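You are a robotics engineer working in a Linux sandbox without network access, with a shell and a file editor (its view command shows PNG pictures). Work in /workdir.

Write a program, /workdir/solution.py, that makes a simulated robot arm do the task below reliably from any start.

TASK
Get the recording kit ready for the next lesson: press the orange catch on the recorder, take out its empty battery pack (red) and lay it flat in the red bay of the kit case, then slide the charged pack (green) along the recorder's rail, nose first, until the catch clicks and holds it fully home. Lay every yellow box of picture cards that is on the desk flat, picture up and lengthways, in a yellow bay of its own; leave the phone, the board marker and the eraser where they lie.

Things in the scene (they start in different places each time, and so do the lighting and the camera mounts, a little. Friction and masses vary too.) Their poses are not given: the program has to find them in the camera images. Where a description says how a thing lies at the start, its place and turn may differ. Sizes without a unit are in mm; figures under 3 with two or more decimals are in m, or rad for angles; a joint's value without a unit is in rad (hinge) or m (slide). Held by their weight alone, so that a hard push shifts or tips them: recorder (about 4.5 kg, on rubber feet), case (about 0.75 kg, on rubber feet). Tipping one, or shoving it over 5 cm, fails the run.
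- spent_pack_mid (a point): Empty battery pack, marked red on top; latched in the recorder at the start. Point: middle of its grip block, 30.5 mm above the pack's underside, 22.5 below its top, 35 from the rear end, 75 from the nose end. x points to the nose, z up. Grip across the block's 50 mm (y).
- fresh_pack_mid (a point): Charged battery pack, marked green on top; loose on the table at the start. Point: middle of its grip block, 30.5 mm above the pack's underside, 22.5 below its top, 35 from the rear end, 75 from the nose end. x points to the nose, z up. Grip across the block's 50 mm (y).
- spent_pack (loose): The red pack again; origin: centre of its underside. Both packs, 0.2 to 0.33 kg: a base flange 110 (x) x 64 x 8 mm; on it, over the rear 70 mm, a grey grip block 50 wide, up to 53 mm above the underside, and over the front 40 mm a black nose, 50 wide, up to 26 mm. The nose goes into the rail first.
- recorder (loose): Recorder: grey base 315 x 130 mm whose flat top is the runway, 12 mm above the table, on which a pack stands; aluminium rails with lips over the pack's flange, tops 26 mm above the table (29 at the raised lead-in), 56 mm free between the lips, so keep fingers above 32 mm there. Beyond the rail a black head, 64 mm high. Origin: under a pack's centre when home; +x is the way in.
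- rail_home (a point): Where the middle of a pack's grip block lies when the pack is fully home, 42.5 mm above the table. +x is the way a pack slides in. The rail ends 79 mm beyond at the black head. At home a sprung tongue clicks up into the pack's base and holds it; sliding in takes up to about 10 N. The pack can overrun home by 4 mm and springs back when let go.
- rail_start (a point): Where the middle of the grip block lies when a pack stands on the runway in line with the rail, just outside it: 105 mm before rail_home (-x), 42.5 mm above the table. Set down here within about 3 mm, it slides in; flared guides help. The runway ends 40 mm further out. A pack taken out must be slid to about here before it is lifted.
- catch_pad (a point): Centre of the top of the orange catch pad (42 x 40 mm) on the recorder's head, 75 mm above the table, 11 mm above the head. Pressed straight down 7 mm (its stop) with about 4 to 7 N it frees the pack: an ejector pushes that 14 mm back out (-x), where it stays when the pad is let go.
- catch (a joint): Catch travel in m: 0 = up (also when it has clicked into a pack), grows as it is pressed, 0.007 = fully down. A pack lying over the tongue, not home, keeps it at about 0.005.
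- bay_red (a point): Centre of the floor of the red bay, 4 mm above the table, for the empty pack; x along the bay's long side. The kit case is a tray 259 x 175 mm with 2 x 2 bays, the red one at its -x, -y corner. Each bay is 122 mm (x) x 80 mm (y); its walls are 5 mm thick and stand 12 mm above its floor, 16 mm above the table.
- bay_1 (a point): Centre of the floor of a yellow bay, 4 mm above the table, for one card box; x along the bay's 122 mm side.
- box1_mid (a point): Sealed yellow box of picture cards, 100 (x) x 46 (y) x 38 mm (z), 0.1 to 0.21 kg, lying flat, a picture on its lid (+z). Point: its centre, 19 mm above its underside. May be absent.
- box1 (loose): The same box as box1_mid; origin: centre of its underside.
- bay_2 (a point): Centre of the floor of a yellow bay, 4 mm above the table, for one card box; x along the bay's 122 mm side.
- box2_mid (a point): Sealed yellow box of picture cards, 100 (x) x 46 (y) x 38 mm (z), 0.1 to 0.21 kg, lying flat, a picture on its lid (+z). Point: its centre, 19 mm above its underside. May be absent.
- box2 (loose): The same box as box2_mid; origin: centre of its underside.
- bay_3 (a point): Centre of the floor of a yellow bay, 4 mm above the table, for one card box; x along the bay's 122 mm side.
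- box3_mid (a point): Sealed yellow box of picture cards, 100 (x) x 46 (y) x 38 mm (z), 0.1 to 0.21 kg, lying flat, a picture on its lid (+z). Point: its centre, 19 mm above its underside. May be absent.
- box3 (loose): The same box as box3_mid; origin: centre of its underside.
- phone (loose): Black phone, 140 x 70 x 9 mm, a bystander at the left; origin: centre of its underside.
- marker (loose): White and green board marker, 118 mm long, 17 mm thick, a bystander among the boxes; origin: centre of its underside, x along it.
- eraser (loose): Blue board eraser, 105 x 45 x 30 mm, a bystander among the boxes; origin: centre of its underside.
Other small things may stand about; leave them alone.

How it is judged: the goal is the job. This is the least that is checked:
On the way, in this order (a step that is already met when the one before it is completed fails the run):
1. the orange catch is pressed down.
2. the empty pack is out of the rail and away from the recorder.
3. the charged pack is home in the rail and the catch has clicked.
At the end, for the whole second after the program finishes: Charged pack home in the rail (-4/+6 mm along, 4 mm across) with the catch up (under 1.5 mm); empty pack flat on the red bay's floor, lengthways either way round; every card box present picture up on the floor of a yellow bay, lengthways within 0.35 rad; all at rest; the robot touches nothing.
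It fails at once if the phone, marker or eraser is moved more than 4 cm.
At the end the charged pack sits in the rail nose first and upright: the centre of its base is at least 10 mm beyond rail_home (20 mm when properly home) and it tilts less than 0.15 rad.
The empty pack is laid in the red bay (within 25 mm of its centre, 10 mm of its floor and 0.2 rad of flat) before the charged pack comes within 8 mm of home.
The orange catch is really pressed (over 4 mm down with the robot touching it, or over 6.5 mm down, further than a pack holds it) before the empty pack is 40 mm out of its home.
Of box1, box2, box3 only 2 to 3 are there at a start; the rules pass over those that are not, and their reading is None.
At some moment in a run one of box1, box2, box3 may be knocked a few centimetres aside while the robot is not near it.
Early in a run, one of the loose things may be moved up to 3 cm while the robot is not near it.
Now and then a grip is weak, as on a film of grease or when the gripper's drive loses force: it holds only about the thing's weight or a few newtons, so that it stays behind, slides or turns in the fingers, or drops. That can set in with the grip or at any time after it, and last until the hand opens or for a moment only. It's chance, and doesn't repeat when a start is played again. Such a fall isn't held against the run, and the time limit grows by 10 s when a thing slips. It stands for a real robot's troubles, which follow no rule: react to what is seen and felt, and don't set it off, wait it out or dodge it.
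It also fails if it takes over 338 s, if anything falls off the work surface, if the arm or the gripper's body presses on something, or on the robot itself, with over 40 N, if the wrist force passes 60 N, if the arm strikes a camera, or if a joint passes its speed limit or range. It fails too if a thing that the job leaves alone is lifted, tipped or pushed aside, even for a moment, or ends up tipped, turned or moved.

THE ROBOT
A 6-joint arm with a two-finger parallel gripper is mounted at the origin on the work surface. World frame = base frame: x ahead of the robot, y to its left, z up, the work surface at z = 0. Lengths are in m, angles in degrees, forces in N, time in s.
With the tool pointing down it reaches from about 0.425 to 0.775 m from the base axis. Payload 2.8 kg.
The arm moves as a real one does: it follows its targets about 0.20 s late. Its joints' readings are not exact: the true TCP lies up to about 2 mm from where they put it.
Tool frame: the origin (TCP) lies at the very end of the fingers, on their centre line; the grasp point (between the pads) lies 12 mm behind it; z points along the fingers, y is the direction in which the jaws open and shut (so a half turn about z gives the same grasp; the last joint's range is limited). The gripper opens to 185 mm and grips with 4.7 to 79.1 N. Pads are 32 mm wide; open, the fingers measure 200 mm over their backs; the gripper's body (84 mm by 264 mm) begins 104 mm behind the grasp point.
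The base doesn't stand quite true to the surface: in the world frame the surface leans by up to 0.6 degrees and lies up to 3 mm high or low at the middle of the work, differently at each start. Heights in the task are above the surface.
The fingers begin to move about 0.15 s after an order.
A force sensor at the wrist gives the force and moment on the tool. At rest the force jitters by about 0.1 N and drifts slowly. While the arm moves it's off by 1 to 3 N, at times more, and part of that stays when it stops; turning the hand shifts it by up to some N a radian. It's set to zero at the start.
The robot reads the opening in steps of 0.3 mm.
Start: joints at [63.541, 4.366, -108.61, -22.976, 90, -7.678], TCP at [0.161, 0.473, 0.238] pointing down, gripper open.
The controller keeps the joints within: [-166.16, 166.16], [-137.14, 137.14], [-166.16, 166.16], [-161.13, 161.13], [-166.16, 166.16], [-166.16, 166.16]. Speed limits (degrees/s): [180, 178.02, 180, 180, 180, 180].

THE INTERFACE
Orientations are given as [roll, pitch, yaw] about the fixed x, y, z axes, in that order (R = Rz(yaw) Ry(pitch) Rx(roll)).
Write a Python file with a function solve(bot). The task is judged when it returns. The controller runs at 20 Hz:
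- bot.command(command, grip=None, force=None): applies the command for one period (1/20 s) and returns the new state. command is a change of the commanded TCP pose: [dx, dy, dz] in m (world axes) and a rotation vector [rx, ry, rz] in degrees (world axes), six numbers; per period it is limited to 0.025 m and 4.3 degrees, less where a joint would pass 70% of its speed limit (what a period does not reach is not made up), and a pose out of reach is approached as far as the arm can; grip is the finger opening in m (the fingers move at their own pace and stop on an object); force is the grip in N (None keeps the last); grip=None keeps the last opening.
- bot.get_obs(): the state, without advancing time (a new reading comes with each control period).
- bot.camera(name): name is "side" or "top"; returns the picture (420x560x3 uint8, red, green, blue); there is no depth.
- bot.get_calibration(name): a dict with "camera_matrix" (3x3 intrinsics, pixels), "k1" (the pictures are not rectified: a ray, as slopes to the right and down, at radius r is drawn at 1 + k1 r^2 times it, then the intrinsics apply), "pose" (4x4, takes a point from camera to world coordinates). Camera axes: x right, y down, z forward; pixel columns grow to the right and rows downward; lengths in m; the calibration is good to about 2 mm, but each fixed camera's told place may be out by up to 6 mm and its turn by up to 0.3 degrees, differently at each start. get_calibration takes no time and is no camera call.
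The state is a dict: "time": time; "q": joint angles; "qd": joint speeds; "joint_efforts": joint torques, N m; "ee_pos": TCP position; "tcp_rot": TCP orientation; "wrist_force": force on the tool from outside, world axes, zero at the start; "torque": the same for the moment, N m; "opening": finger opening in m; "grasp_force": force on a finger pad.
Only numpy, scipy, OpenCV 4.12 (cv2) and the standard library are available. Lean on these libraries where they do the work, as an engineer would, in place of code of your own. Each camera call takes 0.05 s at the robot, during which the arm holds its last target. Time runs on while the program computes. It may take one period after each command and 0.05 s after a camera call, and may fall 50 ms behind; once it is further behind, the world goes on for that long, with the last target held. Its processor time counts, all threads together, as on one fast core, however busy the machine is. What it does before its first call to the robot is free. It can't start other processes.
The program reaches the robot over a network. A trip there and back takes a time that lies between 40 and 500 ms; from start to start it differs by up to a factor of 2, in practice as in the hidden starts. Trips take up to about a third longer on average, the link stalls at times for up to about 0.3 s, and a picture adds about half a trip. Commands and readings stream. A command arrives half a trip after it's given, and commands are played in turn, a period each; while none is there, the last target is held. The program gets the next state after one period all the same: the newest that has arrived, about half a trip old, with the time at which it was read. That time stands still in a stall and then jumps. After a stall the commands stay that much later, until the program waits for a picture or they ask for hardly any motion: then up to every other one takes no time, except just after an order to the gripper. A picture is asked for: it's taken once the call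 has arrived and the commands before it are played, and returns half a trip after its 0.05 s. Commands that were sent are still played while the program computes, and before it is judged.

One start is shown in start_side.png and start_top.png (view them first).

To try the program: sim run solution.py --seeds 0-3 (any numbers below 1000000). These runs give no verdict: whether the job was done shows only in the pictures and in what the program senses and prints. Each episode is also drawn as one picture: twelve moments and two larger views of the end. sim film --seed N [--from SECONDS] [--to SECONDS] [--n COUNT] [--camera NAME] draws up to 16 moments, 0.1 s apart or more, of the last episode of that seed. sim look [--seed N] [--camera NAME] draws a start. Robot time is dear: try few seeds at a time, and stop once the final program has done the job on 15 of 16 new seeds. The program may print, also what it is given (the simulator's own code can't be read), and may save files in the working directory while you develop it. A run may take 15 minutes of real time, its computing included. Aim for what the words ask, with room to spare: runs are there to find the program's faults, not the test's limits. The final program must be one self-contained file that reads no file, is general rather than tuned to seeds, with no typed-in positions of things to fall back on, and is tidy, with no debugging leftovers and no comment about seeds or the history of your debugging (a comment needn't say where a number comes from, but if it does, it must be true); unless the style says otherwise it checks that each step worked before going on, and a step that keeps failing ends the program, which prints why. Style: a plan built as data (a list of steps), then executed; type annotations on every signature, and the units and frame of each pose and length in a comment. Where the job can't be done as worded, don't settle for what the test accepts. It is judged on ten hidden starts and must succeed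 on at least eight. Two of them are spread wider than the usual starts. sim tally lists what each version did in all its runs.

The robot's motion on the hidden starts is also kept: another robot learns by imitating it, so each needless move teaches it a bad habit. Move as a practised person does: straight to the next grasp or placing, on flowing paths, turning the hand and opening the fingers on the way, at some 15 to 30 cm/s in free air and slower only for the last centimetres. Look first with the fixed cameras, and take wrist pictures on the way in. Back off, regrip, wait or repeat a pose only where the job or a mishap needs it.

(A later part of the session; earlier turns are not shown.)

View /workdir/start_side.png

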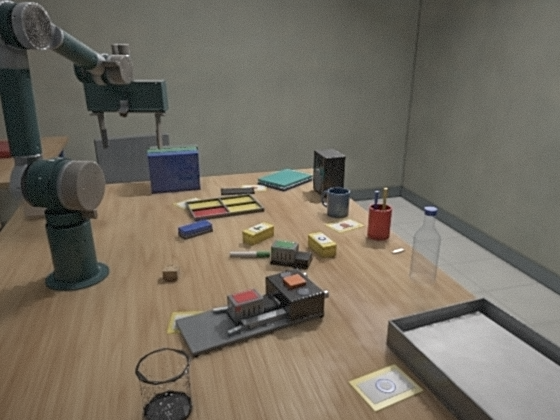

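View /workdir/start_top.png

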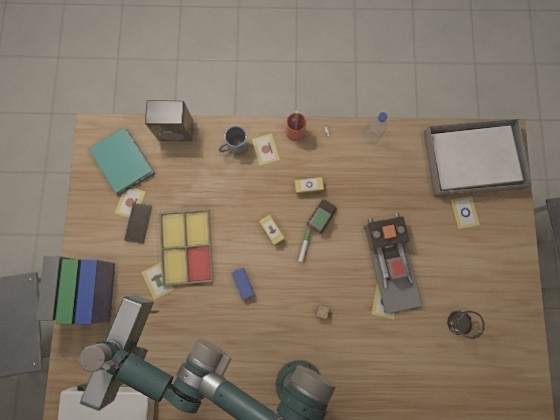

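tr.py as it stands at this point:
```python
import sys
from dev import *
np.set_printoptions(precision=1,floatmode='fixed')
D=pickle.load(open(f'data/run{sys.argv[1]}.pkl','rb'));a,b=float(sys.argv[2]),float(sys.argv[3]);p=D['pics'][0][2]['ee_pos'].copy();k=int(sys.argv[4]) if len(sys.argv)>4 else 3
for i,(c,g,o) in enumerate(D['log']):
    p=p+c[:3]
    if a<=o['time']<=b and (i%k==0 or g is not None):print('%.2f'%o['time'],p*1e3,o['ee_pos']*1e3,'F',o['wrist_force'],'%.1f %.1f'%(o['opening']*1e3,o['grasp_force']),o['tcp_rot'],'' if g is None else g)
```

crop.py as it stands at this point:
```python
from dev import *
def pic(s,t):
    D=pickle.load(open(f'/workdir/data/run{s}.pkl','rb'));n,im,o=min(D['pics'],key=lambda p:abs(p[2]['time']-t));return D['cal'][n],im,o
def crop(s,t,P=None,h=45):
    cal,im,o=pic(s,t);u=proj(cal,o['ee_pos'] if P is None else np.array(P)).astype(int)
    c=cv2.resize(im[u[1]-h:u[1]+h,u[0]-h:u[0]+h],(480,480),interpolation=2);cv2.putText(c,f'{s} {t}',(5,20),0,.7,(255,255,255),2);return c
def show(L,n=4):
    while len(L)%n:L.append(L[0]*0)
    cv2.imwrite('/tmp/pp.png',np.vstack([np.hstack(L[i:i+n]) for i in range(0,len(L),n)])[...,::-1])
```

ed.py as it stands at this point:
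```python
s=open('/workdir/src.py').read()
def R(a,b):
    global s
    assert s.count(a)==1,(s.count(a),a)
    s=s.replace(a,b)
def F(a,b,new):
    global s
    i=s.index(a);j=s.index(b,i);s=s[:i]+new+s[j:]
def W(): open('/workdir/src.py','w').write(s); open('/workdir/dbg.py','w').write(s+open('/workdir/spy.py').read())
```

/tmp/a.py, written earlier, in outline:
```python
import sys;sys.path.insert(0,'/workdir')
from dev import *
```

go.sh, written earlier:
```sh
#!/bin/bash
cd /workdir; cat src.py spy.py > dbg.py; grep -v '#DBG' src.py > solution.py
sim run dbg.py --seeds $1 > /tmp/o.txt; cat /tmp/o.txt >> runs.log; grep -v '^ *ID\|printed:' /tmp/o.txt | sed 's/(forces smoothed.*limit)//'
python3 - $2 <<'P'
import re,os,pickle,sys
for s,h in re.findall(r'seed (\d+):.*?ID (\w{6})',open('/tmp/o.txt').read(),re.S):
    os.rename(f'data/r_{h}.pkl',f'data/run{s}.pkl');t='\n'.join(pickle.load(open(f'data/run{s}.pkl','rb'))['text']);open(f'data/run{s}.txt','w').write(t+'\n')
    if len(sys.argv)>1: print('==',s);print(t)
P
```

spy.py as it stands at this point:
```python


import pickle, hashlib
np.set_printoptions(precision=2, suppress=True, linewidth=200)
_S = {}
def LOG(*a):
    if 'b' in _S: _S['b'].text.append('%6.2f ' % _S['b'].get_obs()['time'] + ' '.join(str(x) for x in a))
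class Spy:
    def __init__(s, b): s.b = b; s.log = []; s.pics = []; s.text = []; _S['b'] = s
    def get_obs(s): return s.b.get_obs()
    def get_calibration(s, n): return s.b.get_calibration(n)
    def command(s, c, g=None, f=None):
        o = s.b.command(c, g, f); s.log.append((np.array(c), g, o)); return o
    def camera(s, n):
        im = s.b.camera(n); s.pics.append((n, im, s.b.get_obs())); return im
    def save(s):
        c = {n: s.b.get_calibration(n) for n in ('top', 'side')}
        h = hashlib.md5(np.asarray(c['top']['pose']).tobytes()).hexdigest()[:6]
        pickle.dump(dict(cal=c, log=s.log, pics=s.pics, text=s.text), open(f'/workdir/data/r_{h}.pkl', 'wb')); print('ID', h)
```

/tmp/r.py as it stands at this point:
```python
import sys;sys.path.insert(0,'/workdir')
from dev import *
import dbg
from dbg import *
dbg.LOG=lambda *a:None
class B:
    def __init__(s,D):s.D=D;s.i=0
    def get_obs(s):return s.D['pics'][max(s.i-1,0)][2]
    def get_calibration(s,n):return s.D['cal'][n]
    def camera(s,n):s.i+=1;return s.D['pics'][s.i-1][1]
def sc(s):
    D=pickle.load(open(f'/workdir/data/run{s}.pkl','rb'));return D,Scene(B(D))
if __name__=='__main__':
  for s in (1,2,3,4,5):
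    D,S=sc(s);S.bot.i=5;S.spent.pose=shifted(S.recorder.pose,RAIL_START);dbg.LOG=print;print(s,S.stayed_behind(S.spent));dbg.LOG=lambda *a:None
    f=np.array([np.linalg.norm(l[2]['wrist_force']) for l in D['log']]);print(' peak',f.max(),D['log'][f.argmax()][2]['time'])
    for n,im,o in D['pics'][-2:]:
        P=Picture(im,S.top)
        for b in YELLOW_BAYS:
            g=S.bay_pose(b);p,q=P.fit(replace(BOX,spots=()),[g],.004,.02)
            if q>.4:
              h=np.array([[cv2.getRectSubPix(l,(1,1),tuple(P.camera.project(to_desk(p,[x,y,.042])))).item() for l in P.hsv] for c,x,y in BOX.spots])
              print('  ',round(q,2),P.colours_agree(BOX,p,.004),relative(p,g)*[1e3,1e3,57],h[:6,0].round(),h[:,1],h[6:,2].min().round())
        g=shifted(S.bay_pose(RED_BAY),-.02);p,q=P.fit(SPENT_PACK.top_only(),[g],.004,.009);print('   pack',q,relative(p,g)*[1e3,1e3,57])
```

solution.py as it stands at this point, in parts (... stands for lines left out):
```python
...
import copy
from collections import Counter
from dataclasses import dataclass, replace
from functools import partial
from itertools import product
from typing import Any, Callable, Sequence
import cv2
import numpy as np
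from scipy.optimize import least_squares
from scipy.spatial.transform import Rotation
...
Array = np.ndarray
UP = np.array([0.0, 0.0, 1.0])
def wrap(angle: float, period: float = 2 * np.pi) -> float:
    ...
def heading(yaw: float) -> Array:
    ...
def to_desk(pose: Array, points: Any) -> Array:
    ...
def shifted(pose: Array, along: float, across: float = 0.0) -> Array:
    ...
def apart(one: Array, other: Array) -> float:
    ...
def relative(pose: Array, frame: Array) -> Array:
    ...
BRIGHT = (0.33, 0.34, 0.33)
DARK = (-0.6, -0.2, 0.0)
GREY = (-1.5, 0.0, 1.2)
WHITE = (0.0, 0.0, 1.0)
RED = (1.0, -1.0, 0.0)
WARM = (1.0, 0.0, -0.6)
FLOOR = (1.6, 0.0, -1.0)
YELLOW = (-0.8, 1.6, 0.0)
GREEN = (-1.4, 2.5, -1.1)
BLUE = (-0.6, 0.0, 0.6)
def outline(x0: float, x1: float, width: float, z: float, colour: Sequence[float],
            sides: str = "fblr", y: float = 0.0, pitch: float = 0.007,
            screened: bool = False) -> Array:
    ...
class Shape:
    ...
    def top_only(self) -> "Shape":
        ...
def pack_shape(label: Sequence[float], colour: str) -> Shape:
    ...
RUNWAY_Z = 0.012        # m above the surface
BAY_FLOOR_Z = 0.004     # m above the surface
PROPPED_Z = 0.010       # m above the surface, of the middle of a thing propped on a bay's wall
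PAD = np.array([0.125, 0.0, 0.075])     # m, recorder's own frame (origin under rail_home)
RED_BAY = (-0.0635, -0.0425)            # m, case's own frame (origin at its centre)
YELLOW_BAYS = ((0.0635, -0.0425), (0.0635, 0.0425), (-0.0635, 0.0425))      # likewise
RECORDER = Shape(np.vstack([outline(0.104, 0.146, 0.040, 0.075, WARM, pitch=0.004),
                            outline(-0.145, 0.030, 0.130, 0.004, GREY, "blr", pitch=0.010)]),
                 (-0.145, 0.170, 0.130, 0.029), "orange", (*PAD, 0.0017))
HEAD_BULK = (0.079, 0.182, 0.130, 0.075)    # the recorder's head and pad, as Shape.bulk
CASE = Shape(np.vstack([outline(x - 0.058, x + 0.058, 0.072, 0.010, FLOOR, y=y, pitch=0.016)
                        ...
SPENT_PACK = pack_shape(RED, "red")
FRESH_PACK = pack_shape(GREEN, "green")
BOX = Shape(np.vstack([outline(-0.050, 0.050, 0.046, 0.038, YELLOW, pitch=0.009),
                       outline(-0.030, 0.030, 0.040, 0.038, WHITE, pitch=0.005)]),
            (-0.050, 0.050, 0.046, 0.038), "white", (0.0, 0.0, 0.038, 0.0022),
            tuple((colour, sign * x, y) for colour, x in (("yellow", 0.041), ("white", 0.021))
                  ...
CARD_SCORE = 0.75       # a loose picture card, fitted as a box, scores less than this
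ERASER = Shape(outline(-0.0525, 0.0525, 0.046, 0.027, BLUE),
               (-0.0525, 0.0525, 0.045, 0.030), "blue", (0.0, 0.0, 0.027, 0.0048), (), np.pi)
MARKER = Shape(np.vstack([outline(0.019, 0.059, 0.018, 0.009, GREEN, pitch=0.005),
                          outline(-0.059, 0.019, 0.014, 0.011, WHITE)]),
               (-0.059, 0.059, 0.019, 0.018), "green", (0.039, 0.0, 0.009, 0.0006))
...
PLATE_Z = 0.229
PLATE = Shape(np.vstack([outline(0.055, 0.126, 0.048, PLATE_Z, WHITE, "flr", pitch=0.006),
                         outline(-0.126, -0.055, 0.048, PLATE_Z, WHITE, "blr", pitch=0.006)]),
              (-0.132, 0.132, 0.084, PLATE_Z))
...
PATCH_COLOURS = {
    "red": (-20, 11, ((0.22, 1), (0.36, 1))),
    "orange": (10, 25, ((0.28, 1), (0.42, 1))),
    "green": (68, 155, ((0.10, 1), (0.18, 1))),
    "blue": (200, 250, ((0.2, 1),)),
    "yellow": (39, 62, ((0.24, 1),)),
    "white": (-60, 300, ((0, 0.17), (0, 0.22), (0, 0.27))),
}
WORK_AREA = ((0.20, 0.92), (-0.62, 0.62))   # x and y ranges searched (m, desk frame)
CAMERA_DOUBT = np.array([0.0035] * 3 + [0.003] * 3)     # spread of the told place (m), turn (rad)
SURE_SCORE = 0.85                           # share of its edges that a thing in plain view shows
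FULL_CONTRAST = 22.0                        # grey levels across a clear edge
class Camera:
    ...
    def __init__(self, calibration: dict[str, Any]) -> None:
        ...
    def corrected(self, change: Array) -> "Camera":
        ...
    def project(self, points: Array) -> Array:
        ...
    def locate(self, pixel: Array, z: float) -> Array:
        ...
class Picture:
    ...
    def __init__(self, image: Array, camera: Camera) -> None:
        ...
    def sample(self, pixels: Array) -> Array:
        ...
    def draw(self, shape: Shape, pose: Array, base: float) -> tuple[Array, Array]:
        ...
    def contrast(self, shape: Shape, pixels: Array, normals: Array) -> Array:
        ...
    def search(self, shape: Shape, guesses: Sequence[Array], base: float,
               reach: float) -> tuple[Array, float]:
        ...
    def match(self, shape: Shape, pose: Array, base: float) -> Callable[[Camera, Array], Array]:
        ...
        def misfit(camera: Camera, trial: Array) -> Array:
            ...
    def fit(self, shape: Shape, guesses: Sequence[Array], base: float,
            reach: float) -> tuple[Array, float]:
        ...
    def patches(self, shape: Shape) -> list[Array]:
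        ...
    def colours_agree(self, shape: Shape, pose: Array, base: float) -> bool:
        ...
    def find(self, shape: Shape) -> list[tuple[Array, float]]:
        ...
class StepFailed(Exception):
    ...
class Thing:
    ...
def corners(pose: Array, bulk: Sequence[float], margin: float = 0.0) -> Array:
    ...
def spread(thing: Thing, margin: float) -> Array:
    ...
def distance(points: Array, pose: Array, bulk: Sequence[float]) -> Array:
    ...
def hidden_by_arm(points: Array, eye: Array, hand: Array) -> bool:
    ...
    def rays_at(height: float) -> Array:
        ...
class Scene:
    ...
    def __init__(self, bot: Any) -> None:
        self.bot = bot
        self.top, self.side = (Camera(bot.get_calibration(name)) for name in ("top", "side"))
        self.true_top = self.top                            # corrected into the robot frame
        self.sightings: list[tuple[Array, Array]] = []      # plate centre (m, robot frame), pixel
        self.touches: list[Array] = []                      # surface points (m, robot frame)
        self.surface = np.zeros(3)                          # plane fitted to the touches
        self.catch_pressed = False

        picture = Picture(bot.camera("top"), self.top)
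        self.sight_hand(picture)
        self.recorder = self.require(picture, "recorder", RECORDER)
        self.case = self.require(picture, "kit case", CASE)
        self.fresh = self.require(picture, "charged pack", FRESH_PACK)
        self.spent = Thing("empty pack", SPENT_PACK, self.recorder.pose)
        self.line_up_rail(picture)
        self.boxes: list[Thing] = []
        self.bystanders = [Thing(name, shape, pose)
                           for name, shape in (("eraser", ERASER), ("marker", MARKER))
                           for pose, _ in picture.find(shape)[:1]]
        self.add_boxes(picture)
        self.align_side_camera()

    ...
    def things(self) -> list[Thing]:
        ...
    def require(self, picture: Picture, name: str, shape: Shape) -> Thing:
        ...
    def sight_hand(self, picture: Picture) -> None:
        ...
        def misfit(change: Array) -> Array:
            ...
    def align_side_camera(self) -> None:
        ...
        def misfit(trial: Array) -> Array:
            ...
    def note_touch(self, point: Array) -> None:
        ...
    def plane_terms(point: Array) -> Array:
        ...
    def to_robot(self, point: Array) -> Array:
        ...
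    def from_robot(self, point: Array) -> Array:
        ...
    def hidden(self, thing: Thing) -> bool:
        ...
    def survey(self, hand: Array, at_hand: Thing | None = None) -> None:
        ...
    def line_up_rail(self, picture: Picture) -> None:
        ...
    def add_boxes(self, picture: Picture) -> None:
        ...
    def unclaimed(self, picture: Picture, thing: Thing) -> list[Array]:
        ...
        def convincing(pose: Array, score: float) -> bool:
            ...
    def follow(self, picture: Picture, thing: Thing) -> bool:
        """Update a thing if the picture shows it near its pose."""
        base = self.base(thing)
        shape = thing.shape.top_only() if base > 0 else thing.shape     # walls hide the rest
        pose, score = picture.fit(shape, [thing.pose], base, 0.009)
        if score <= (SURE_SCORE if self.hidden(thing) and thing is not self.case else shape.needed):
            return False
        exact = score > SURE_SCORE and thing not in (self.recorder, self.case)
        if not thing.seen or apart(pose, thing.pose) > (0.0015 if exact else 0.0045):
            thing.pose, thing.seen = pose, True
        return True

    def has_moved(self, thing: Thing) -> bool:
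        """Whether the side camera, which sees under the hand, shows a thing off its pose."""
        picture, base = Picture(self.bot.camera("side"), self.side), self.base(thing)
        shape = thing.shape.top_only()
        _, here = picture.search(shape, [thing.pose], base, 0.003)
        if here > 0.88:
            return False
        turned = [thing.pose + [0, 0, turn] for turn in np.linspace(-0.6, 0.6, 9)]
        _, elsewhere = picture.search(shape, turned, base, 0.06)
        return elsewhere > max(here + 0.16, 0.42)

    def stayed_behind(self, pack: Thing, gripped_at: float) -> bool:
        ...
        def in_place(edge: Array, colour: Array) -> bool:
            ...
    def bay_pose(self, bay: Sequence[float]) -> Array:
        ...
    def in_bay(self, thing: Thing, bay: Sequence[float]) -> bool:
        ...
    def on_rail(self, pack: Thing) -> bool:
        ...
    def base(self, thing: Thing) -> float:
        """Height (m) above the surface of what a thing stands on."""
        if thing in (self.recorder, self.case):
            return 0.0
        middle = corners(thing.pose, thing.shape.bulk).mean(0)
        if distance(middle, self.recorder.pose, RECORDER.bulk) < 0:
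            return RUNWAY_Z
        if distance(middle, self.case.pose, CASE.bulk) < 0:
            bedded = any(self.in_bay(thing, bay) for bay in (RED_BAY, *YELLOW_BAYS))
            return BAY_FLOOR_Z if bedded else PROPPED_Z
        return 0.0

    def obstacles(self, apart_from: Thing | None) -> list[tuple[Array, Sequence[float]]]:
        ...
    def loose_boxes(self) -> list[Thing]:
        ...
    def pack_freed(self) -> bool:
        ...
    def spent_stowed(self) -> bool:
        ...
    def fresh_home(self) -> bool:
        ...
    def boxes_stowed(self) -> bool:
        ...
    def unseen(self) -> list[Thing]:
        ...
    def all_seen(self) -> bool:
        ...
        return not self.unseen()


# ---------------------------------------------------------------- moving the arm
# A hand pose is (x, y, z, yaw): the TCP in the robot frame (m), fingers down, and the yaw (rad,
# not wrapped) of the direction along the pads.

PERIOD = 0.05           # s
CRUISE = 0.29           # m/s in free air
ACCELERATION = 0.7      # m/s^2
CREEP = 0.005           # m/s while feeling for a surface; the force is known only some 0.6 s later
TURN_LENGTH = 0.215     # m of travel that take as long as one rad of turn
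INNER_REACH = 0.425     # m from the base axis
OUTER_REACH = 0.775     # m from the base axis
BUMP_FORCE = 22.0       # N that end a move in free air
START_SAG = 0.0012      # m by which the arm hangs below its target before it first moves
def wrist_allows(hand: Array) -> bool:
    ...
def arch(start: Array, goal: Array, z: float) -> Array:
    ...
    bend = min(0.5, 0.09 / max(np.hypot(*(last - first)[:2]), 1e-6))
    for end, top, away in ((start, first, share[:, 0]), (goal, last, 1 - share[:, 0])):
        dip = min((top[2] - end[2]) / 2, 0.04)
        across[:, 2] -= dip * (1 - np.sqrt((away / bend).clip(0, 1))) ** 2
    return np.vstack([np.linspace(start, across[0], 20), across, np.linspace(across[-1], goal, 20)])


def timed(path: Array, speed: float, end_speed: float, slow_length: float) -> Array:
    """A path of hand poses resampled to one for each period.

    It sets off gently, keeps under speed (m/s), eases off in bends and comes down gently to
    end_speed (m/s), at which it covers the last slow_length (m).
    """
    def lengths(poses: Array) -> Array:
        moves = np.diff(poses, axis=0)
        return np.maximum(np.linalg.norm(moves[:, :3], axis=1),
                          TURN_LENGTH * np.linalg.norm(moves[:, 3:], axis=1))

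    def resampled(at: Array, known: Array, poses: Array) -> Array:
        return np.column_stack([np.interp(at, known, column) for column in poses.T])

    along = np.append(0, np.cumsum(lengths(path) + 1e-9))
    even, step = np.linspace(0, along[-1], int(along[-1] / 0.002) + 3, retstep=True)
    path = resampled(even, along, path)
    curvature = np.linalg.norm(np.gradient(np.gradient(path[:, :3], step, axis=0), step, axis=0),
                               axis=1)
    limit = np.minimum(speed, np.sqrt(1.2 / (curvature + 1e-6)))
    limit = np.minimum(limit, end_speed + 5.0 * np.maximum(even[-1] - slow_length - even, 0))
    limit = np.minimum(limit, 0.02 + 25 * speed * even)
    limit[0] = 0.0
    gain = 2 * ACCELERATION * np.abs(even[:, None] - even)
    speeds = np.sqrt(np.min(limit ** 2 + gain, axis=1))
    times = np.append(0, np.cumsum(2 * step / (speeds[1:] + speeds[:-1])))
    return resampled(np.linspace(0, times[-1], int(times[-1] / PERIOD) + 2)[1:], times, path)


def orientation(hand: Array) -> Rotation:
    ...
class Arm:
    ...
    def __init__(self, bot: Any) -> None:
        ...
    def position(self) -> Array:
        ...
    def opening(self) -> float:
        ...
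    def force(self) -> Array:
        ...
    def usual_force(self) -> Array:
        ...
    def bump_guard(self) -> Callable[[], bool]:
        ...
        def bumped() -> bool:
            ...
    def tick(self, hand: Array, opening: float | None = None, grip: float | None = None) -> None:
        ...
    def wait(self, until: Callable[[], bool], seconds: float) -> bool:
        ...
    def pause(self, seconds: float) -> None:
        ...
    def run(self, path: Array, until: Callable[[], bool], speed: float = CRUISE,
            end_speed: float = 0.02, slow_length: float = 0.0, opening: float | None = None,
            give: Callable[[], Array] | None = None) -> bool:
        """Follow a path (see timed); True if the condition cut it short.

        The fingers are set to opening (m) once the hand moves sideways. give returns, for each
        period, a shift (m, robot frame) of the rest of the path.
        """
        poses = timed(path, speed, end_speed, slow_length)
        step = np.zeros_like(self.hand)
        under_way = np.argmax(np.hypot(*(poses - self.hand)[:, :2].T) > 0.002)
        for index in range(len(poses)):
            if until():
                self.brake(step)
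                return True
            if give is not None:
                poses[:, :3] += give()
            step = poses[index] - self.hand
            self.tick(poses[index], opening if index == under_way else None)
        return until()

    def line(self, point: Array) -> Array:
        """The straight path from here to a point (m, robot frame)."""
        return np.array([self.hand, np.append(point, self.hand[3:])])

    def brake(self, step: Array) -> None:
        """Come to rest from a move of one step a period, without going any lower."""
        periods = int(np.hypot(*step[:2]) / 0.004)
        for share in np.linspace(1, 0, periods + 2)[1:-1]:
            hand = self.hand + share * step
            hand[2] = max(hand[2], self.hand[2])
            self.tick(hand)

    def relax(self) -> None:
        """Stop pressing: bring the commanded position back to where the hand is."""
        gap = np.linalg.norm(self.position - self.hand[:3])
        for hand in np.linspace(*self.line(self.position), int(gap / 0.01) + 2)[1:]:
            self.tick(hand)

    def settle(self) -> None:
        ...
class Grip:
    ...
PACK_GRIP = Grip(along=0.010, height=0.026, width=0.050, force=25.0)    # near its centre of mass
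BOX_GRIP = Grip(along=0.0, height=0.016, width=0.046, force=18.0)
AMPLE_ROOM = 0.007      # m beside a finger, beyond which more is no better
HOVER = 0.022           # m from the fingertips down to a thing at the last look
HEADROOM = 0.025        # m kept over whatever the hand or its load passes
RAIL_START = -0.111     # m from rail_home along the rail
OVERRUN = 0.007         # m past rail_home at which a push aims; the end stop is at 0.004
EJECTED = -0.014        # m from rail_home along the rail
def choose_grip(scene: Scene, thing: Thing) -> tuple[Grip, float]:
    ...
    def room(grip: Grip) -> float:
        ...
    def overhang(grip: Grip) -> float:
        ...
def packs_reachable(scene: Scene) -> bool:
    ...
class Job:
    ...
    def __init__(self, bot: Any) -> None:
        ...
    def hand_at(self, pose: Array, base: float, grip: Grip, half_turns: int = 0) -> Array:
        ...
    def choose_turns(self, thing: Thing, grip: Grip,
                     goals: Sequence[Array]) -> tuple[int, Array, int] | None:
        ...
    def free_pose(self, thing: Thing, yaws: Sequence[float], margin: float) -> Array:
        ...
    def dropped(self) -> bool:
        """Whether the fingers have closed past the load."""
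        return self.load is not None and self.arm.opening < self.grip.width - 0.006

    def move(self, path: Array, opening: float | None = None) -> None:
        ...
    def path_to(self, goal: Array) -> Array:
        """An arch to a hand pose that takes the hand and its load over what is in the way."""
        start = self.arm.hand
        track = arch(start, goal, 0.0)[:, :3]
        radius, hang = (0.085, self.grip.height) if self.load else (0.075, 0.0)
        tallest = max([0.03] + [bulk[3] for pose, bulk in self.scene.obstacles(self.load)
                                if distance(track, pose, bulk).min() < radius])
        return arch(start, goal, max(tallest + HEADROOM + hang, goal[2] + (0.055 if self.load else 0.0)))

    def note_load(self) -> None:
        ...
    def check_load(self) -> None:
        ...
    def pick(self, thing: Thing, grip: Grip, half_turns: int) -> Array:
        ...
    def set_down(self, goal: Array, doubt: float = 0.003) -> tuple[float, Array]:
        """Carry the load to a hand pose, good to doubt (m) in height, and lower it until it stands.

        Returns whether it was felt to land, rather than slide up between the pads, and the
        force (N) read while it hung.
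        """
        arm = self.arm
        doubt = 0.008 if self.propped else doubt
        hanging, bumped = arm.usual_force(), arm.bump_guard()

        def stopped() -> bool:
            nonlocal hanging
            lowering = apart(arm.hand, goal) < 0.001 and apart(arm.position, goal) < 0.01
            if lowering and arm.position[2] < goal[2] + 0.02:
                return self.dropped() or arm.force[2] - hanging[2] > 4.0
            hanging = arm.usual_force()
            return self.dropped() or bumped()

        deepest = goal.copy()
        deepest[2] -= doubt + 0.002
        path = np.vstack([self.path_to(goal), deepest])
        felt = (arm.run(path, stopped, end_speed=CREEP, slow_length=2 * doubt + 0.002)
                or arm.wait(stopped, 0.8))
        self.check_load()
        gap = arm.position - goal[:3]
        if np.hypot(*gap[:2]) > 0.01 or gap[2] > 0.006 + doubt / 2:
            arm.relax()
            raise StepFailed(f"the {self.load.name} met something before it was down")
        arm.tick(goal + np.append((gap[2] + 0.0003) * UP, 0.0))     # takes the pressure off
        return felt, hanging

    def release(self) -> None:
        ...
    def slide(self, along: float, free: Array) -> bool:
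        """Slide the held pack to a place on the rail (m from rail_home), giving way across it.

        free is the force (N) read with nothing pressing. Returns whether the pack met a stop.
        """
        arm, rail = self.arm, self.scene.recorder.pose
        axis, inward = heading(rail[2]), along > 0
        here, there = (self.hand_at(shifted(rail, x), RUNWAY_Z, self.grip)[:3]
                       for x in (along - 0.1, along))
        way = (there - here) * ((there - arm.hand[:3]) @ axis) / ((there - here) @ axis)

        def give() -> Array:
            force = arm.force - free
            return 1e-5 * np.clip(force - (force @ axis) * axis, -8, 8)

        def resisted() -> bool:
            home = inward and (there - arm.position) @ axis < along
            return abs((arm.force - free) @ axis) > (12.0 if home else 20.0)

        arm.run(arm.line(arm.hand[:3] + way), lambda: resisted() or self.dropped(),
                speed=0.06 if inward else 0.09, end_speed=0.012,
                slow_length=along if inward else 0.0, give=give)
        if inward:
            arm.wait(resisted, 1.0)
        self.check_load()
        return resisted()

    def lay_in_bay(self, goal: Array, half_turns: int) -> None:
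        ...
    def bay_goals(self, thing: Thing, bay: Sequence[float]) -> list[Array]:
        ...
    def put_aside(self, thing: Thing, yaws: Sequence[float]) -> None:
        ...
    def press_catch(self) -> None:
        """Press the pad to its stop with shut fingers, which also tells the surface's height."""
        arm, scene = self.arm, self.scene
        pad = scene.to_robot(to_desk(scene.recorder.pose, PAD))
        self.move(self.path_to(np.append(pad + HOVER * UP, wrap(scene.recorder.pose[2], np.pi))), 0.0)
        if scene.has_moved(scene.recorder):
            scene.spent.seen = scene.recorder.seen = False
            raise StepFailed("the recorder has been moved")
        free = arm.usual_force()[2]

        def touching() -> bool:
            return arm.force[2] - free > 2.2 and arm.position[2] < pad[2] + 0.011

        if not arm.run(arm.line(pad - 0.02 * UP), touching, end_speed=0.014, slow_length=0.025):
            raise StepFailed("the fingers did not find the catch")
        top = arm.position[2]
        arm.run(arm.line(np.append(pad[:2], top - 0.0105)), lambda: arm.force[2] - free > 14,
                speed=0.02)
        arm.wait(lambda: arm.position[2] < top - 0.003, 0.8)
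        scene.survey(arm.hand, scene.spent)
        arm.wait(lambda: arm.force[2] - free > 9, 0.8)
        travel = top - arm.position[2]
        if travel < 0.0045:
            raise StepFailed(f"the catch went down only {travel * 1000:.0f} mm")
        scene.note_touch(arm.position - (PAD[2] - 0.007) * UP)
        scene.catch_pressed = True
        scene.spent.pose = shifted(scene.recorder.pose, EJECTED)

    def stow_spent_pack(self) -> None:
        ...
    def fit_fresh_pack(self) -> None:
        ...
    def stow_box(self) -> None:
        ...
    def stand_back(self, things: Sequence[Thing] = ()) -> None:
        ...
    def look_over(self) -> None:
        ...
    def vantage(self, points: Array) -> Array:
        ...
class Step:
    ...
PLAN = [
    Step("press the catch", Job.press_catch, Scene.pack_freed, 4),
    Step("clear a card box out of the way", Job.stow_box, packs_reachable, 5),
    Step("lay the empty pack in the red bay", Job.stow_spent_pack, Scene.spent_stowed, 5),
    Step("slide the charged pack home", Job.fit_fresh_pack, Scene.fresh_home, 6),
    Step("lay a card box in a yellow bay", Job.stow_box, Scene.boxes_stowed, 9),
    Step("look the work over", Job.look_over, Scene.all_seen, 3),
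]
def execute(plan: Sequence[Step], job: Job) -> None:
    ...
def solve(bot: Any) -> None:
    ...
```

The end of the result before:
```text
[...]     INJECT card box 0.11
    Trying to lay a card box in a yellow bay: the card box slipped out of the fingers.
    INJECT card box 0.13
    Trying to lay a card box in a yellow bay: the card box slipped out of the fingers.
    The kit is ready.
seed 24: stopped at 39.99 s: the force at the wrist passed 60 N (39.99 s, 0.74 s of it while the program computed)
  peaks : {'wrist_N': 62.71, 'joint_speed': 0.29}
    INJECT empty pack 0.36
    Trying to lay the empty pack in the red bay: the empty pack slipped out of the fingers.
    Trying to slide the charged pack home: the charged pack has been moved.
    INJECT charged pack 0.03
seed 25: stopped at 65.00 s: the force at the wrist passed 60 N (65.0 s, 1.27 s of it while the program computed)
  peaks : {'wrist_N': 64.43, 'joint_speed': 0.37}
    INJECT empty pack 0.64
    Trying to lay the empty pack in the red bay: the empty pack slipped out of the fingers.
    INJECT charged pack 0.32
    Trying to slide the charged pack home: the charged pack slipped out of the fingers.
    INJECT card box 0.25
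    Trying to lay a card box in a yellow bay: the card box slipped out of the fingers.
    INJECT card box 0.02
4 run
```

```bash
cd /workdir; for s in 22 24 25; do grep -v plate data/run$s.txt | tail -12|cut -c1-170; echo; done; grep -B3 -A4 'side charged' data/run24.txt | cut -c1-120; python3 tr.py 24 38.8 40 2; python3 tr.py 25 63.8 65 2;  python3 -c "
from crop import *
D=pickle.load(open('data/run22.pkl','rb'));t=[p[2]['time'] for p in D['pics']]
show([crop(22,t[-1],(.38,.28,.03)),crop(22,t[-2])],2)"
```

View /tmp/pp.png

```text
 23.23 STEP lay the empty pack in the red bay
 23.23 pick empty pack [0.36 0.21 0.28] Grip(along=0.01, height=0.026, width=0.05, force=25.0, gap=0.014, turn=0.0) [0.37 0.22 0.03 0.28]
 25.04 side empty pack 0.57 0.77 [  0.    12.   -25.65]
 27.62 saw empty pack [-0.22 -0.02  0.14] [-0.2  -0.08] 0.69
 27.77 STEP lay the empty pack in the red bay
 27.77 pick empty pack [0.36 0.21 0.28] Grip(along=0.01, height=0.026, width=0.05, force=25.0, gap=0.014, turn=0.0) [0.37 0.22 0.03 0.28]
 29.59 side empty pack 0.56 0.78 [  0.   15.  -17.1]
 32.21 saw empty pack [ 0.2  -0.05  0.09] [0.21 0.01] 0.67
 32.31 STEP lay the empty pack in the red bay
 32.31 pick empty pack [0.36 0.21 0.28] Grip(along=0.01, height=0.026, width=0.05, force=25.0, gap=0.014, turn=0.0) [0.37 0.22 0.03 0.28]
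 34.13 side empty pack 0.58 0.78 [  0.    12.   -25.65]
 36.75 saw empty pack [-0.03 -0.15  0.4 ] [ 0.01 -0.15] 0.67



grep: data/run24.txt: No such file or directory
grep: data/run25.txt: No such file or directory
grep: data/run24.txt: No such file or directory
Traceback (most recent call last):
  File "/workdir/tr.py", line 4, in <module>
    D=pickle.load(open(f'data/run{sys.argv[1]}.pkl','rb'));a,b=float(sys.argv[2]),float(sys.argv[3]);p=D['pics'][0][2]['ee_pos'].copy();k=int(sys.argv[4]) if len(sys.argv)>4 else 3
                  ~~~~^^^^^^^^^^^^^^^^^^^^^^^^^^^^^^^^^^^
FileNotFoundError: [Errno 2] No such file or directory: 'data/run24.pkl'
Traceback (most recent call last):
  File "/workdir/tr.py", line 4, in <module>
    D=pickle.load(open(f'data/run{sys.argv[1]}.pkl','rb'));a,b=float(sys.argv[2]),float(sys.argv[3]);p=D['pics'][0][2]['ee_pos'].copy();k=int(sys.argv[4]) if len(sys.argv)>4 else 3
                  ~~~~^^^^^^^^^^^^^^^^^^^^^^^^^^^^^^^^^^^
FileNotFoundError: [Errno 2] No such file or directory: 'data/run25.pkl'
```

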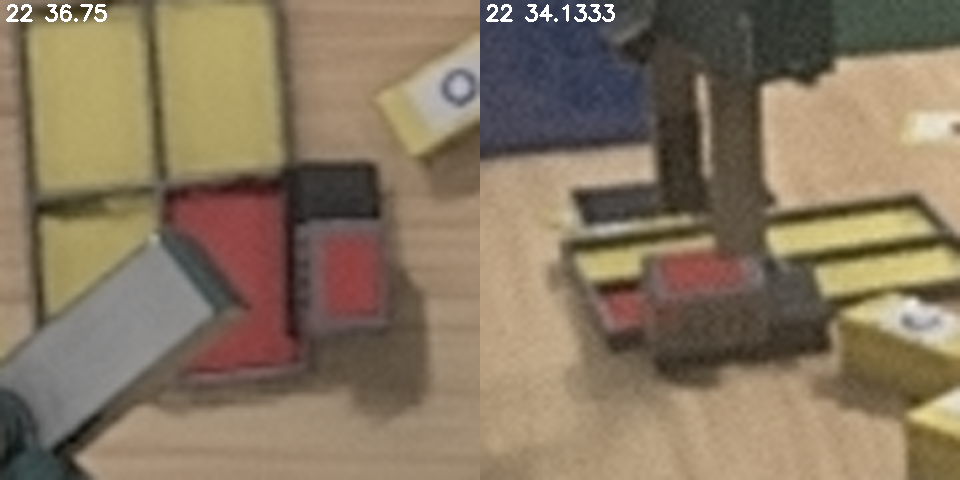

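```bash
cd /workdir; python3 - <<'E'
from ed import *
import ed
R("def timed(path: Array, speed: float, end_speed: float, slow_length: float)","def timed(path: Array, speed: float, ending: Ending)")
R('''eases off in bends and comes down gently to
    end_speed (m/s), at which it covers the last slow_length (m).''','''eases off in bends and slows for the ending.''')
R('''    limit = np.minimum(limit, end_speed + 5.0 * np.maximum(even[-1] - slow_length - even, 0))
''','''    for length, slow in ending:
        limit = np.minimum(limit, slow + 5.0 * np.maximum(even[-1] - length - even, 0))
''')
R("PERIOD = 0.05 ","Ending = Sequence[tuple[float, float]]      # last lengths (m) of a path, and their speeds (m/s)\n\nPERIOD = 0.05 ")
R("end_speed: float = 0.02, slow_length: float = 0.0, opening","ending: Ending = ((0.0, 0.025),), opening")
R("timed(path, speed, end_speed, slow_length)","timed(path, speed, ending)")
R("end_speed=0.014, slow_length=0.025","ending=[(0.025, 0.014)]")
R('''speed=0.06 if inward else 0.09, end_speed=0.012,
                slow_length=along if inward else 0.0, give=give)''','''speed=0.06 if inward else 0.09, ending=[(max(along, 0.0), 0.012)], give=give)''')
F("        felt = (arm.run(path","        gap = arm.position - goal",'''        ending = [(doubt + 0.040, 0.035),       # in time to stop above a load that falls out
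                  (2 * doubt + 0.002, CREEP)]
        felt = arm.run(path, stopped, ending=ending) or arm.wait(stopped, 0.8)
        self.check_load()
''')
F("    def brake(","    def relax",'''    def brake(self, step: Array) -> None:
        """Come to rest from a move of one step a period, no lower than the hand was last read."""
        z = max(self.hand[2], self.position[2])
        periods = int(max(np.hypot(*step[:2]) / 0.004, (z - self.hand[2]) / 0.015 + 0.6))
        for share in np.linspace(1, 0, periods + 2)[1:-1]:
            hand = self.hand + share * step
            hand[2] = min(z, self.hand[2] + 0.018)
            self.tick(hand)

''')
R("self.grip.width - 0.006","self.grip.width - 0.003")
R("(0.055 if self.load","(0.05 if self.load")
R('''        if distance(middle, self.case.pose, CASE.bulk) < 0:
''','''        leans = thing.doubtful and distance(spread(thing, 0.012), self.case.pose, CASE.bulk).min() < 0
        if leans or distance(middle, self.case.pose, CASE.bulk) < 0:
''')
R('''        pose, score = picture.fit(shape, [thing.pose], base, 0.009)
''','''        turns = [0.0] if thing.seen else [0.0, -0.12, 0.12, -0.24, 0.24]
        pose, score = picture.fit(shape, [thing.pose + [0, 0, turn] for turn in turns], base, 0.009)
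''')
R('''        picture, base = Picture(self.bot.camera("side"), self.side), self.base(thing)
''','''        if any(apart(thing.pose, pose) < 0.005 for pose in self.disputed):
            return False        # the top camera has looked again since, and it sees better
        picture, base = Picture(self.bot.camera("side"), self.side), self.base(thing)
''')
R('''        return elsewhere > max(here + 0.16, 0.42)
''','''        moved = elsewhere > max(here + 0.16, 0.42)
        if moved:
            self.disputed.append(thing.pose)
        return moved
''')
R('''        self.catch_pressed = False
''','''        self.disputed: list[Array] = []                     # poses that the side camera denied
        self.catch_pressed = False
''')
W()
s=open('spy.py').read()
s=s.replace("for x in a))\n","for x in a)); _S['f'].write(_S['b'].text[-1]+'\\n'); _S['f'].flush()\n").replace("_S['b'] = s\n","_S['b'] = s; h = hashlib.md5(np.asarray(b.get_calibration('top')['pose']).tobytes()).hexdigest()[:6]; print('ID', h); _S['f'] = open(f'/workdir/data/r_{h}.txt', 'w')\n").replace("'wb')); print('ID', h)","'wb'))")
open('spy.py','w').write(s)
s=open('go.sh').read()
i=s.index("    os.rename");j=s.index("    if len(sys")
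s=s[:i]+"    for e in('pkl','txt'):\n        if os.path.exists(f'data/r_{h}.{e}'): os.rename(f'data/r_{h}.{e}',f'data/run{s}.{e}')\n    t=open(f'data/run{s}.txt').read()\n"+s[j:]
open('go.sh','w').write(s)
E
INJ=inject.py ./go.sh 22,24,25,26 | grep -v drawn
```

```text
seed 22: ran (42.65 s, 0.96 s of it while the program computed)
  peaks : {'wrist_N': 27.5, 'joint_speed': 0.38}
    INJECT empty pack 0.48
    Trying to lay the empty pack in the red bay: the empty pack slipped out of the fingers.
    INJECT charged pack 0.12
    Trying to slide the charged pack home: the charged pack slipped out of the fingers.
    Trying to slide the charged pack home: the charged pack is not where it was.
    Stopped: the charged pack is nowhere to be seen the right way up.
seed 24: ran (81.25 s, 2.01 s of it while the program computed)
  peaks : {'wrist_N': 37.2, 'joint_speed': 0.42}
    INJECT empty pack 0.34
    Trying to lay the empty pack in the red bay: the empty pack slipped out of the fingers.
    Trying to slide the charged pack home: the charged pack has been moved.
    INJECT charged pack 0.19
    Trying to slide the charged pack home: the charged pack slipped out of the fingers.
    INJECT card box 0.05
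    Trying to lay a card box in a yellow bay: the card box slipped out of the fingers.
    INJECT card box 0.21
    Trying to lay a card box in a yellow bay: the card box slipped out of the fingers.
    Stopped: the card box is nowhere to be seen the right way up.
seed 25: ran (92.46 s, 1.89 s of it while the program computed)
  peaks : {'wrist_N': 49.04, 'joint_speed': 0.37}
    Trying to lay the empty pack in the red bay: the empty pack slid in the fingers.
    INJECT empty pack 0.45
    Trying to lay the empty pack in the red bay: the empty pack met something before it was down.
    Trying to lay the empty pack in the red bay: the empty pack slipped out of the fingers.
    INJECT charged pack 0.38
    Trying to slide the charged pack home: the charged pack slipped out of the fingers.
    INJECT card box 0.36
    Trying to lay a card box in a yellow bay: the card box slipped out of the fingers.
    INJECT card box 0.17
    Trying to lay a card box in a yellow bay: the card box slipped out of the fingers.
    The kit is ready.
seed 26: ran (18.78 s, 0.83 s of it while the program computed)
  peaks : {'wrist_N': 26.08, 'joint_speed': 0.31}
    INJECT empty pack 0.4
    Trying to lay the empty pack in the red bay: the empty pack slipped out of the fingers.
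    Trying to lay the empty pack in the red bay: the empty pack is not where it was.
    Stopped: the empty pack is nowhere to be seen the right way up.
4 run
```

```bash
cd /workdir; grep -v plate data/run25.txt | sed -n 8,26p|cut -c1-170; python3 -c "
from crop import *
L=[]
for s in (22,24,26):
    D=pickle.load(open(f'data/run{s}.pkl','rb'));L.append(cv2.resize(D['pics'][-1][1][150:340,130:440],None,fx=3,fy=3,interpolation=2))
D=pickle.load(open(f'data/run25.pkl','rb'));f=np.array([np.linalg.norm(l[2]['wrist_force']) for l in D['log']]);t=D['log'][f.argmax()][2]['time'];print(t,f.max())
L.append(cv2.resize([p for p in D['pics'] if p[2]['time']>t+1.5 and p[0]=='top'][0][1][150:340,130:440],None,fx=3,fy=3,interpolation=2))
show(L,2)
import os;os.system(f'python3 tr.py 25 {t-1} {t+.4} 2')"
```

View /tmp/pp.png

```text
  5.78 STEP lay the empty pack in the red bay
  5.78 pick empty pack [ 0.48  0.31 -0.07] Grip(along=0.01, height=0.026, width=0.05, force=25.0, gap=0.012, turn=0.0) [ 0.5   0.31  0.04 -0.07]
  7.94 gripped 49.9 [ 0.47  0.15 -0.1 ] [-0.5  -0.85  2.39]
  9.68 slid [30.93 -1.71 -0.57] [1.5  0.46 0.66]
 10.18 lag 12.0 29
 10.18 lag 12.0 6
 12.97 saw empty pack [ 7.29  0.67 -0.47] [7.32 0.15] 1.0
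 13.10 STEP lay the empty pack in the red bay
 13.10 pick empty pack [ 0.39  0.31 -0.07] Grip(along=0.01, height=0.026, width=0.05, force=25.0, gap=0.012, turn=0.0) [ 0.41  0.31  0.04 -0.07]
 14.98 gripped 49.9 [0.51 0.23 0.09] [ 1.66 -0.42 -1.26]
 15.47 slid [10.39 -0.47  0.09] [2.35 1.29 9.06]
 15.82 lag 3.0 27
 20.09 landed [ 4.47 -4.97 23.55] [-0.4   4.82 18.05]
 20.55 saw recorder [-2.48  0.6  -0.29] [-2.43  0.77] 0.91
 20.55 saw card box [ 0.08 -4.63  0.58] [ 1.57 -4.35] 1.0
 22.88 saw recorder [-2.55  0.64 -0.3 ] [-2.49  0.82] 0.88
 22.88 saw empty pack [ 1.34  2.97 -0.09] [1.05 3.08] 1.0
 23.07 STEP lay the empty pack in the red bay
 23.07 pick empty pack [ 0.4  -0.42  0.09] Grip(along=0.01, height=0.026, width=0.05, force=25.0, gap=0.014, turn=0.0) [ 0.42 -0.42  0.04  0.09]
19.21 [ 410.1 -414.5   62.3] [ 412.9 -385.6   80.1] F [-0.1 -0.6 -2.8] 50.5 24.2 [-179.9   -0.0    5.0] 
19.32 [ 410.0 -415.0   58.8] [ 411.6 -398.1   74.8] F [ 0.2 -0.4 -1.9] 50.5 24.2 [-179.9    0.0    5.2] 
19.41 [ 410.0 -415.1   55.3] [ 410.3 -404.1   69.7] F [-1.0  0.1 -3.8] 50.5 24.2 [-179.7    0.1    5.3] 
19.51 [ 410.0 -415.1   51.8] [ 410.1 -408.7   66.0] F [-0.4 -0.1 -3.1] 50.5 24.2 [-179.7    0.1    5.4] 
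19.61 [ 410.0 -415.1   48.3] [ 410.4 -411.6   63.1] F [-1.8  0.9  1.9] 50.5 24.6 [-179.8    0.0    5.4] 
19.71 [ 410.0 -415.1   44.9] [ 411.0 -414.0   61.2] F [-3.1  2.0  4.0] 50.5 24.6 [179.9  -0.1   5.4] 
19.80 [ 410.0 -415.1   41.4] [ 410.9 -415.1   57.9] F [ 0.0 -0.2 -2.8] 50.2 24.2 [179.9  -0.1   5.4] 
19.92 [ 410.0 -415.1   38.2] [ 412.7 -417.3   56.4] F [ 0.2  4.1 15.9] 50.2 24.5 [179.5  -0.3   5.4] 
19.99 [ 410.0 -415.1   36.2] [ 413.7 -418.5   55.4] F [ 1.2  4.8 17.7] 49.9 24.9 [179.3  -0.4   5.5] 
20.09 [ 410.0 -415.1   52.6] [ 414.6 -419.7   53.3] F [-0.7  6.3 22.8] 49.9 25.0 [179.2  -0.6   5.5] 
20.20 [ 414.5 -420.1   51.7] [ 415.9 -421.5   52.0] F [-8.0  9.9 45.4] 49.9 25.2 [178.8  -0.8   5.5] 0.064
20.2 47.17310521048406
```

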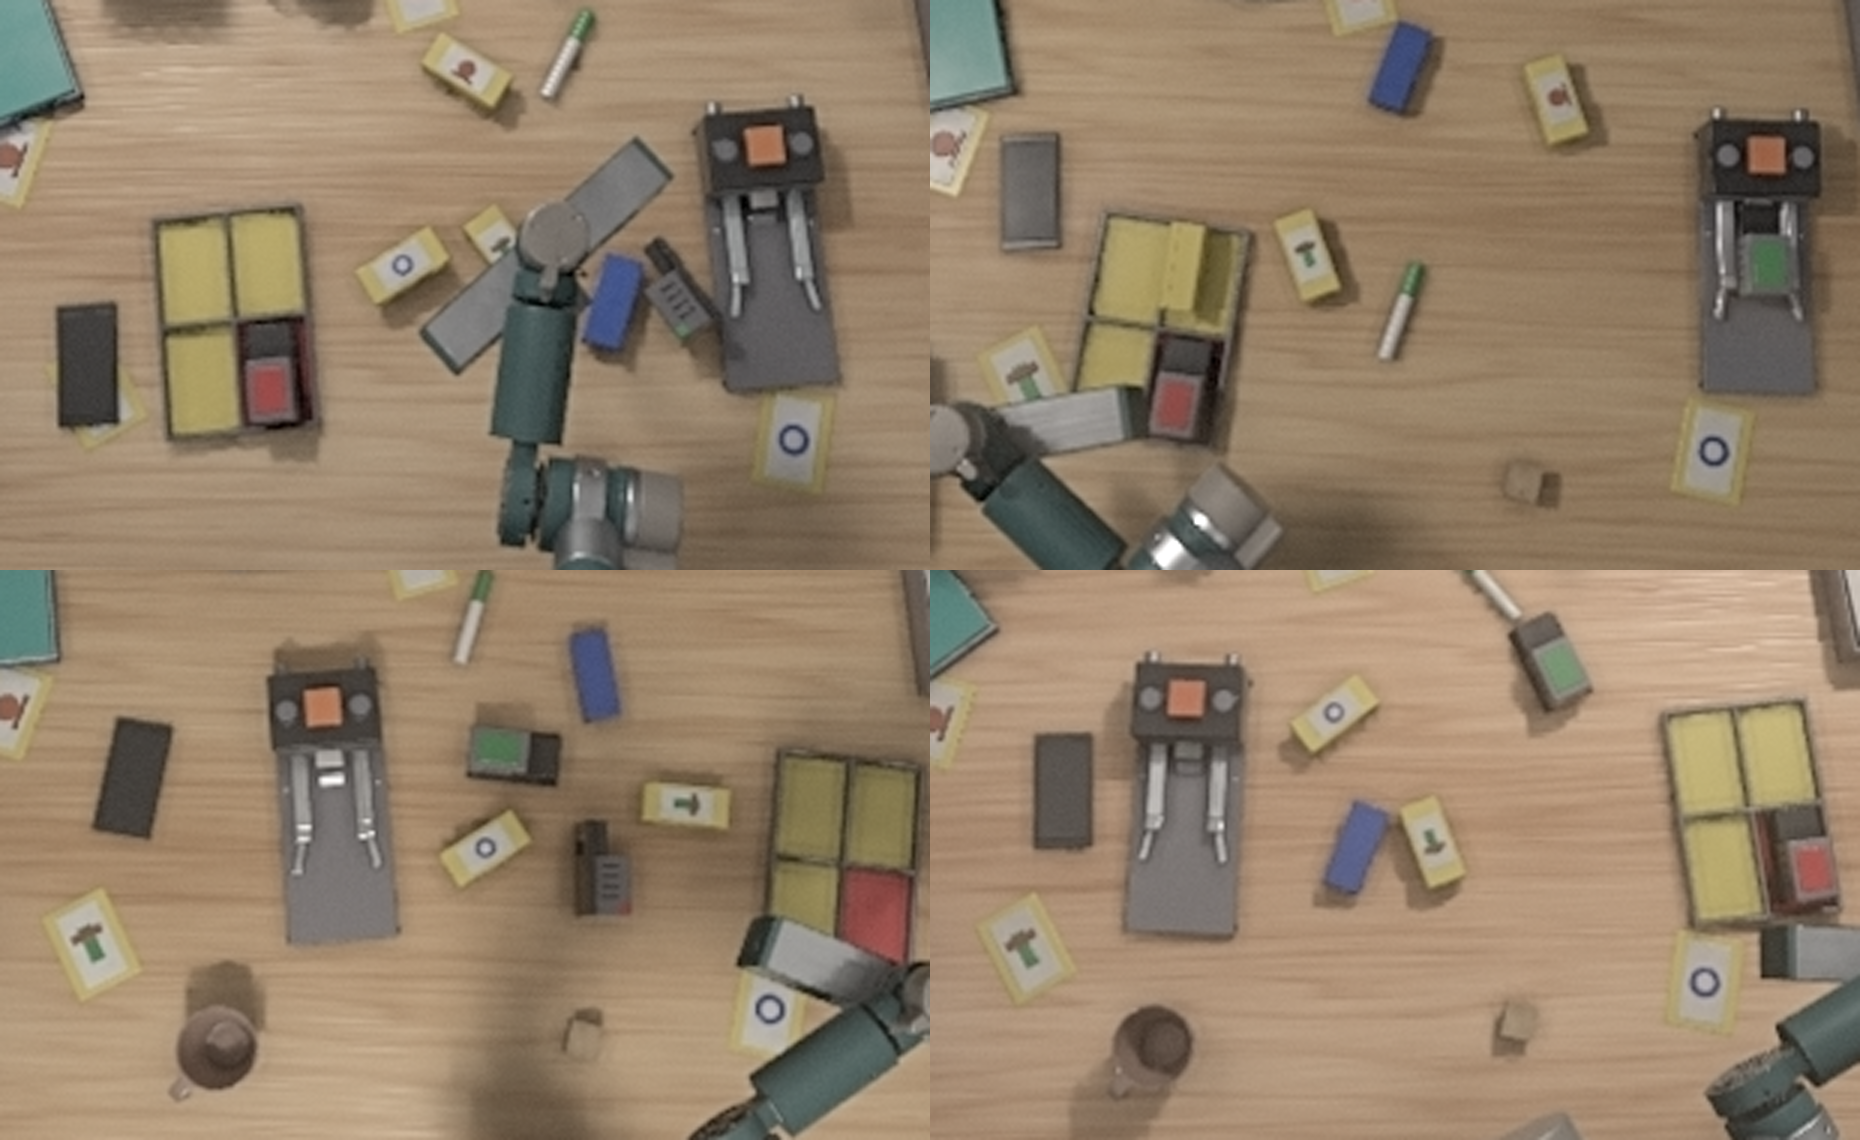

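```bash
cd /workdir; python3 tr.py 25 25.5 28.5 4; python3 - <<'E'
import sys;sys.path.insert(0,'/tmp')
from r import *
for s in range(0,27):
    D,S=sc(s);o=[]
    for i in(1,2):
        P=Picture(D['pics'][i][1],S.side);p,q=P.fit(RECORDER.top_only(),[S.recorder.pose],0,.045);o+=[(to_desk(p,PAD)-to_desk(S.recorder.pose,PAD))[:2]*1e3,round(q,2)]
    print(s,*o)
E
```

```text
25.92 [ 415.8 -420.1   35.8] [ 416.2 -420.1   35.6] F [-1.1  1.4  2.9] 49.9 25.0 [179.9  -0.0   5.4] 
26.12 [ 415.8 -420.1   49.3] [ 416.3 -420.1   35.5] F [0.1 0.3 1.5] 49.9 15.4 [179.9  -0.0   5.4] 
26.33 [ 414.4 -419.4   76.4] [ 415.6 -419.3   35.5] F [ 0.5 -0.0 -0.2] 49.9 15.4 [-179.9    0.1    5.4] 
26.53 [ 409.5 -417.0   70.6] [ 413.5 -416.5   48.6] F [-0.0  1.1 -2.3] 49.9 15.4 [-179.5    0.3    5.4] 
26.73 [ 409.1 -416.8   64.3] [ 414.3 -417.6   73.0] F [-0.8  1.0  0.6] 37.1 0.0 [179.9  -0.0   5.4] 0.064
27.28 [ 409.1 -416.8   65.2] [ 409.5 -416.3   65.5] F [-0.1  0.3  0.4] 63.0 0.0 [180.0   0.0   5.4] 
27.48 [ 409.1 -416.8   74.2] [ 409.3 -416.5   65.3] F [-0.0  0.3 -0.0] 64.0 0.0 [180.0   0.0   5.4] 
27.68 [ 409.1 -416.8  106.1] [ 409.2 -416.3   65.3] F [0.1 0.2 0.2] 64.0 0.0 [-180.0    0.0    5.4] 
27.87 [ 390.9 -418.1  141.3] [ 407.0 -413.6   71.7] F [-0.4  0.2 -0.8] 64.0 0.0 [-179.5    0.3    5.4] 
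28.07 [ 341.9 -421.6  148.4] [ 407.0 -415.1  104.4] F [0.3 0.0 0.4] 64.0 0.0 [-179.7    0.2    5.3] 
28.28 [ 313.0 -423.7  148.4] [ 388.2 -420.8  141.0] F [1.7 0.6 1.8] 64.0 0.0 [179.6  -0.3   3.5] 
28.48 [ 302.0 -424.5  148.4] [ 346.6 -422.7  149.3] F [-0.8 -0.3  0.7] 64.0 0.0 [179.9  -0.1   0.1] 
0 [-1.09 -4.83] 1.0 [-1.02 -4.09] 1.0
1 [-1.85 -3.91] 1.0 [-2.6 -3.9] 0.98
2 [ 0.26 -3.39] 0.82 [ 0.69 -4.01] 0.82
3 [-1.04 -2.03] 1.0 [-1.08 -1.84] 1.0
4 [-2.97 -7.92] 1.0 [-2.94 -9.55] 0.82
5 [-1.22 -4.22] 1.0 [-1.79 -4.12] 1.0
6 [-2.16 -8.31] 0.85 [-2.64 -9.03] 0.95
7 [-0.68 -1.94] 1.0 [-0.77 -1.88] 1.0
8 [-1.67 -5.96] 1.0 [-1.44 -7.75] 1.0
9 [-0.83 -2.06] 1.0 [-0.84 -2.03] 1.0
10 [-2.02 -4.62] 0.98 [-2.22 -4.41] 0.92
11 [-1.46 -6.03] 1.0 [-0.49 -3.89] 0.98
12 [ 0.   -0.77] 0.85 [0.13 0.78] 0.75
13 [-0.53 -2.07] 1.0 [-0.69 -2.28] 1.0
14 [-0.4 -2. ] 1.0 [-0.21 -3.28] 1.0
15 [-0.5  -4.06] 0.9 [-0.01 -5.04] 0.8
16 [0.13 0.97] 0.98 [-0.23 -0.24] 0.82
17 [-0.81 -0.51] 0.88 [-0.78 -2.7 ] 0.82
18 [-0.37 -1.62] 1.0 [-0.66 -1.65] 1.0
19 [-1.4  -6.13] 0.95 [-0.82 -2.24] 0.75
20 [-1.73 -0.27] 0.98 [-2.25 -1.39] 0.85
21 [-0.03 -3.29] 1.0 [ 0.1  -3.87] 0.98
22 [-0.07 -2.1 ] 1.0 [ 0.06 -1.97] 1.0
23 [-1.28 -6.75] 1.0 [-1.75 -8.81] 1.0
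24 [-0.44 -3.8 ] 1.0 [-0.26 -3.78] 1.0
25 [ -2.09 -11.09] 0.98 [ -2.18 -13.43] 0.98
26 [-4.88 -4.05] 0.98 [-5.9  -5.42] 0.98
```

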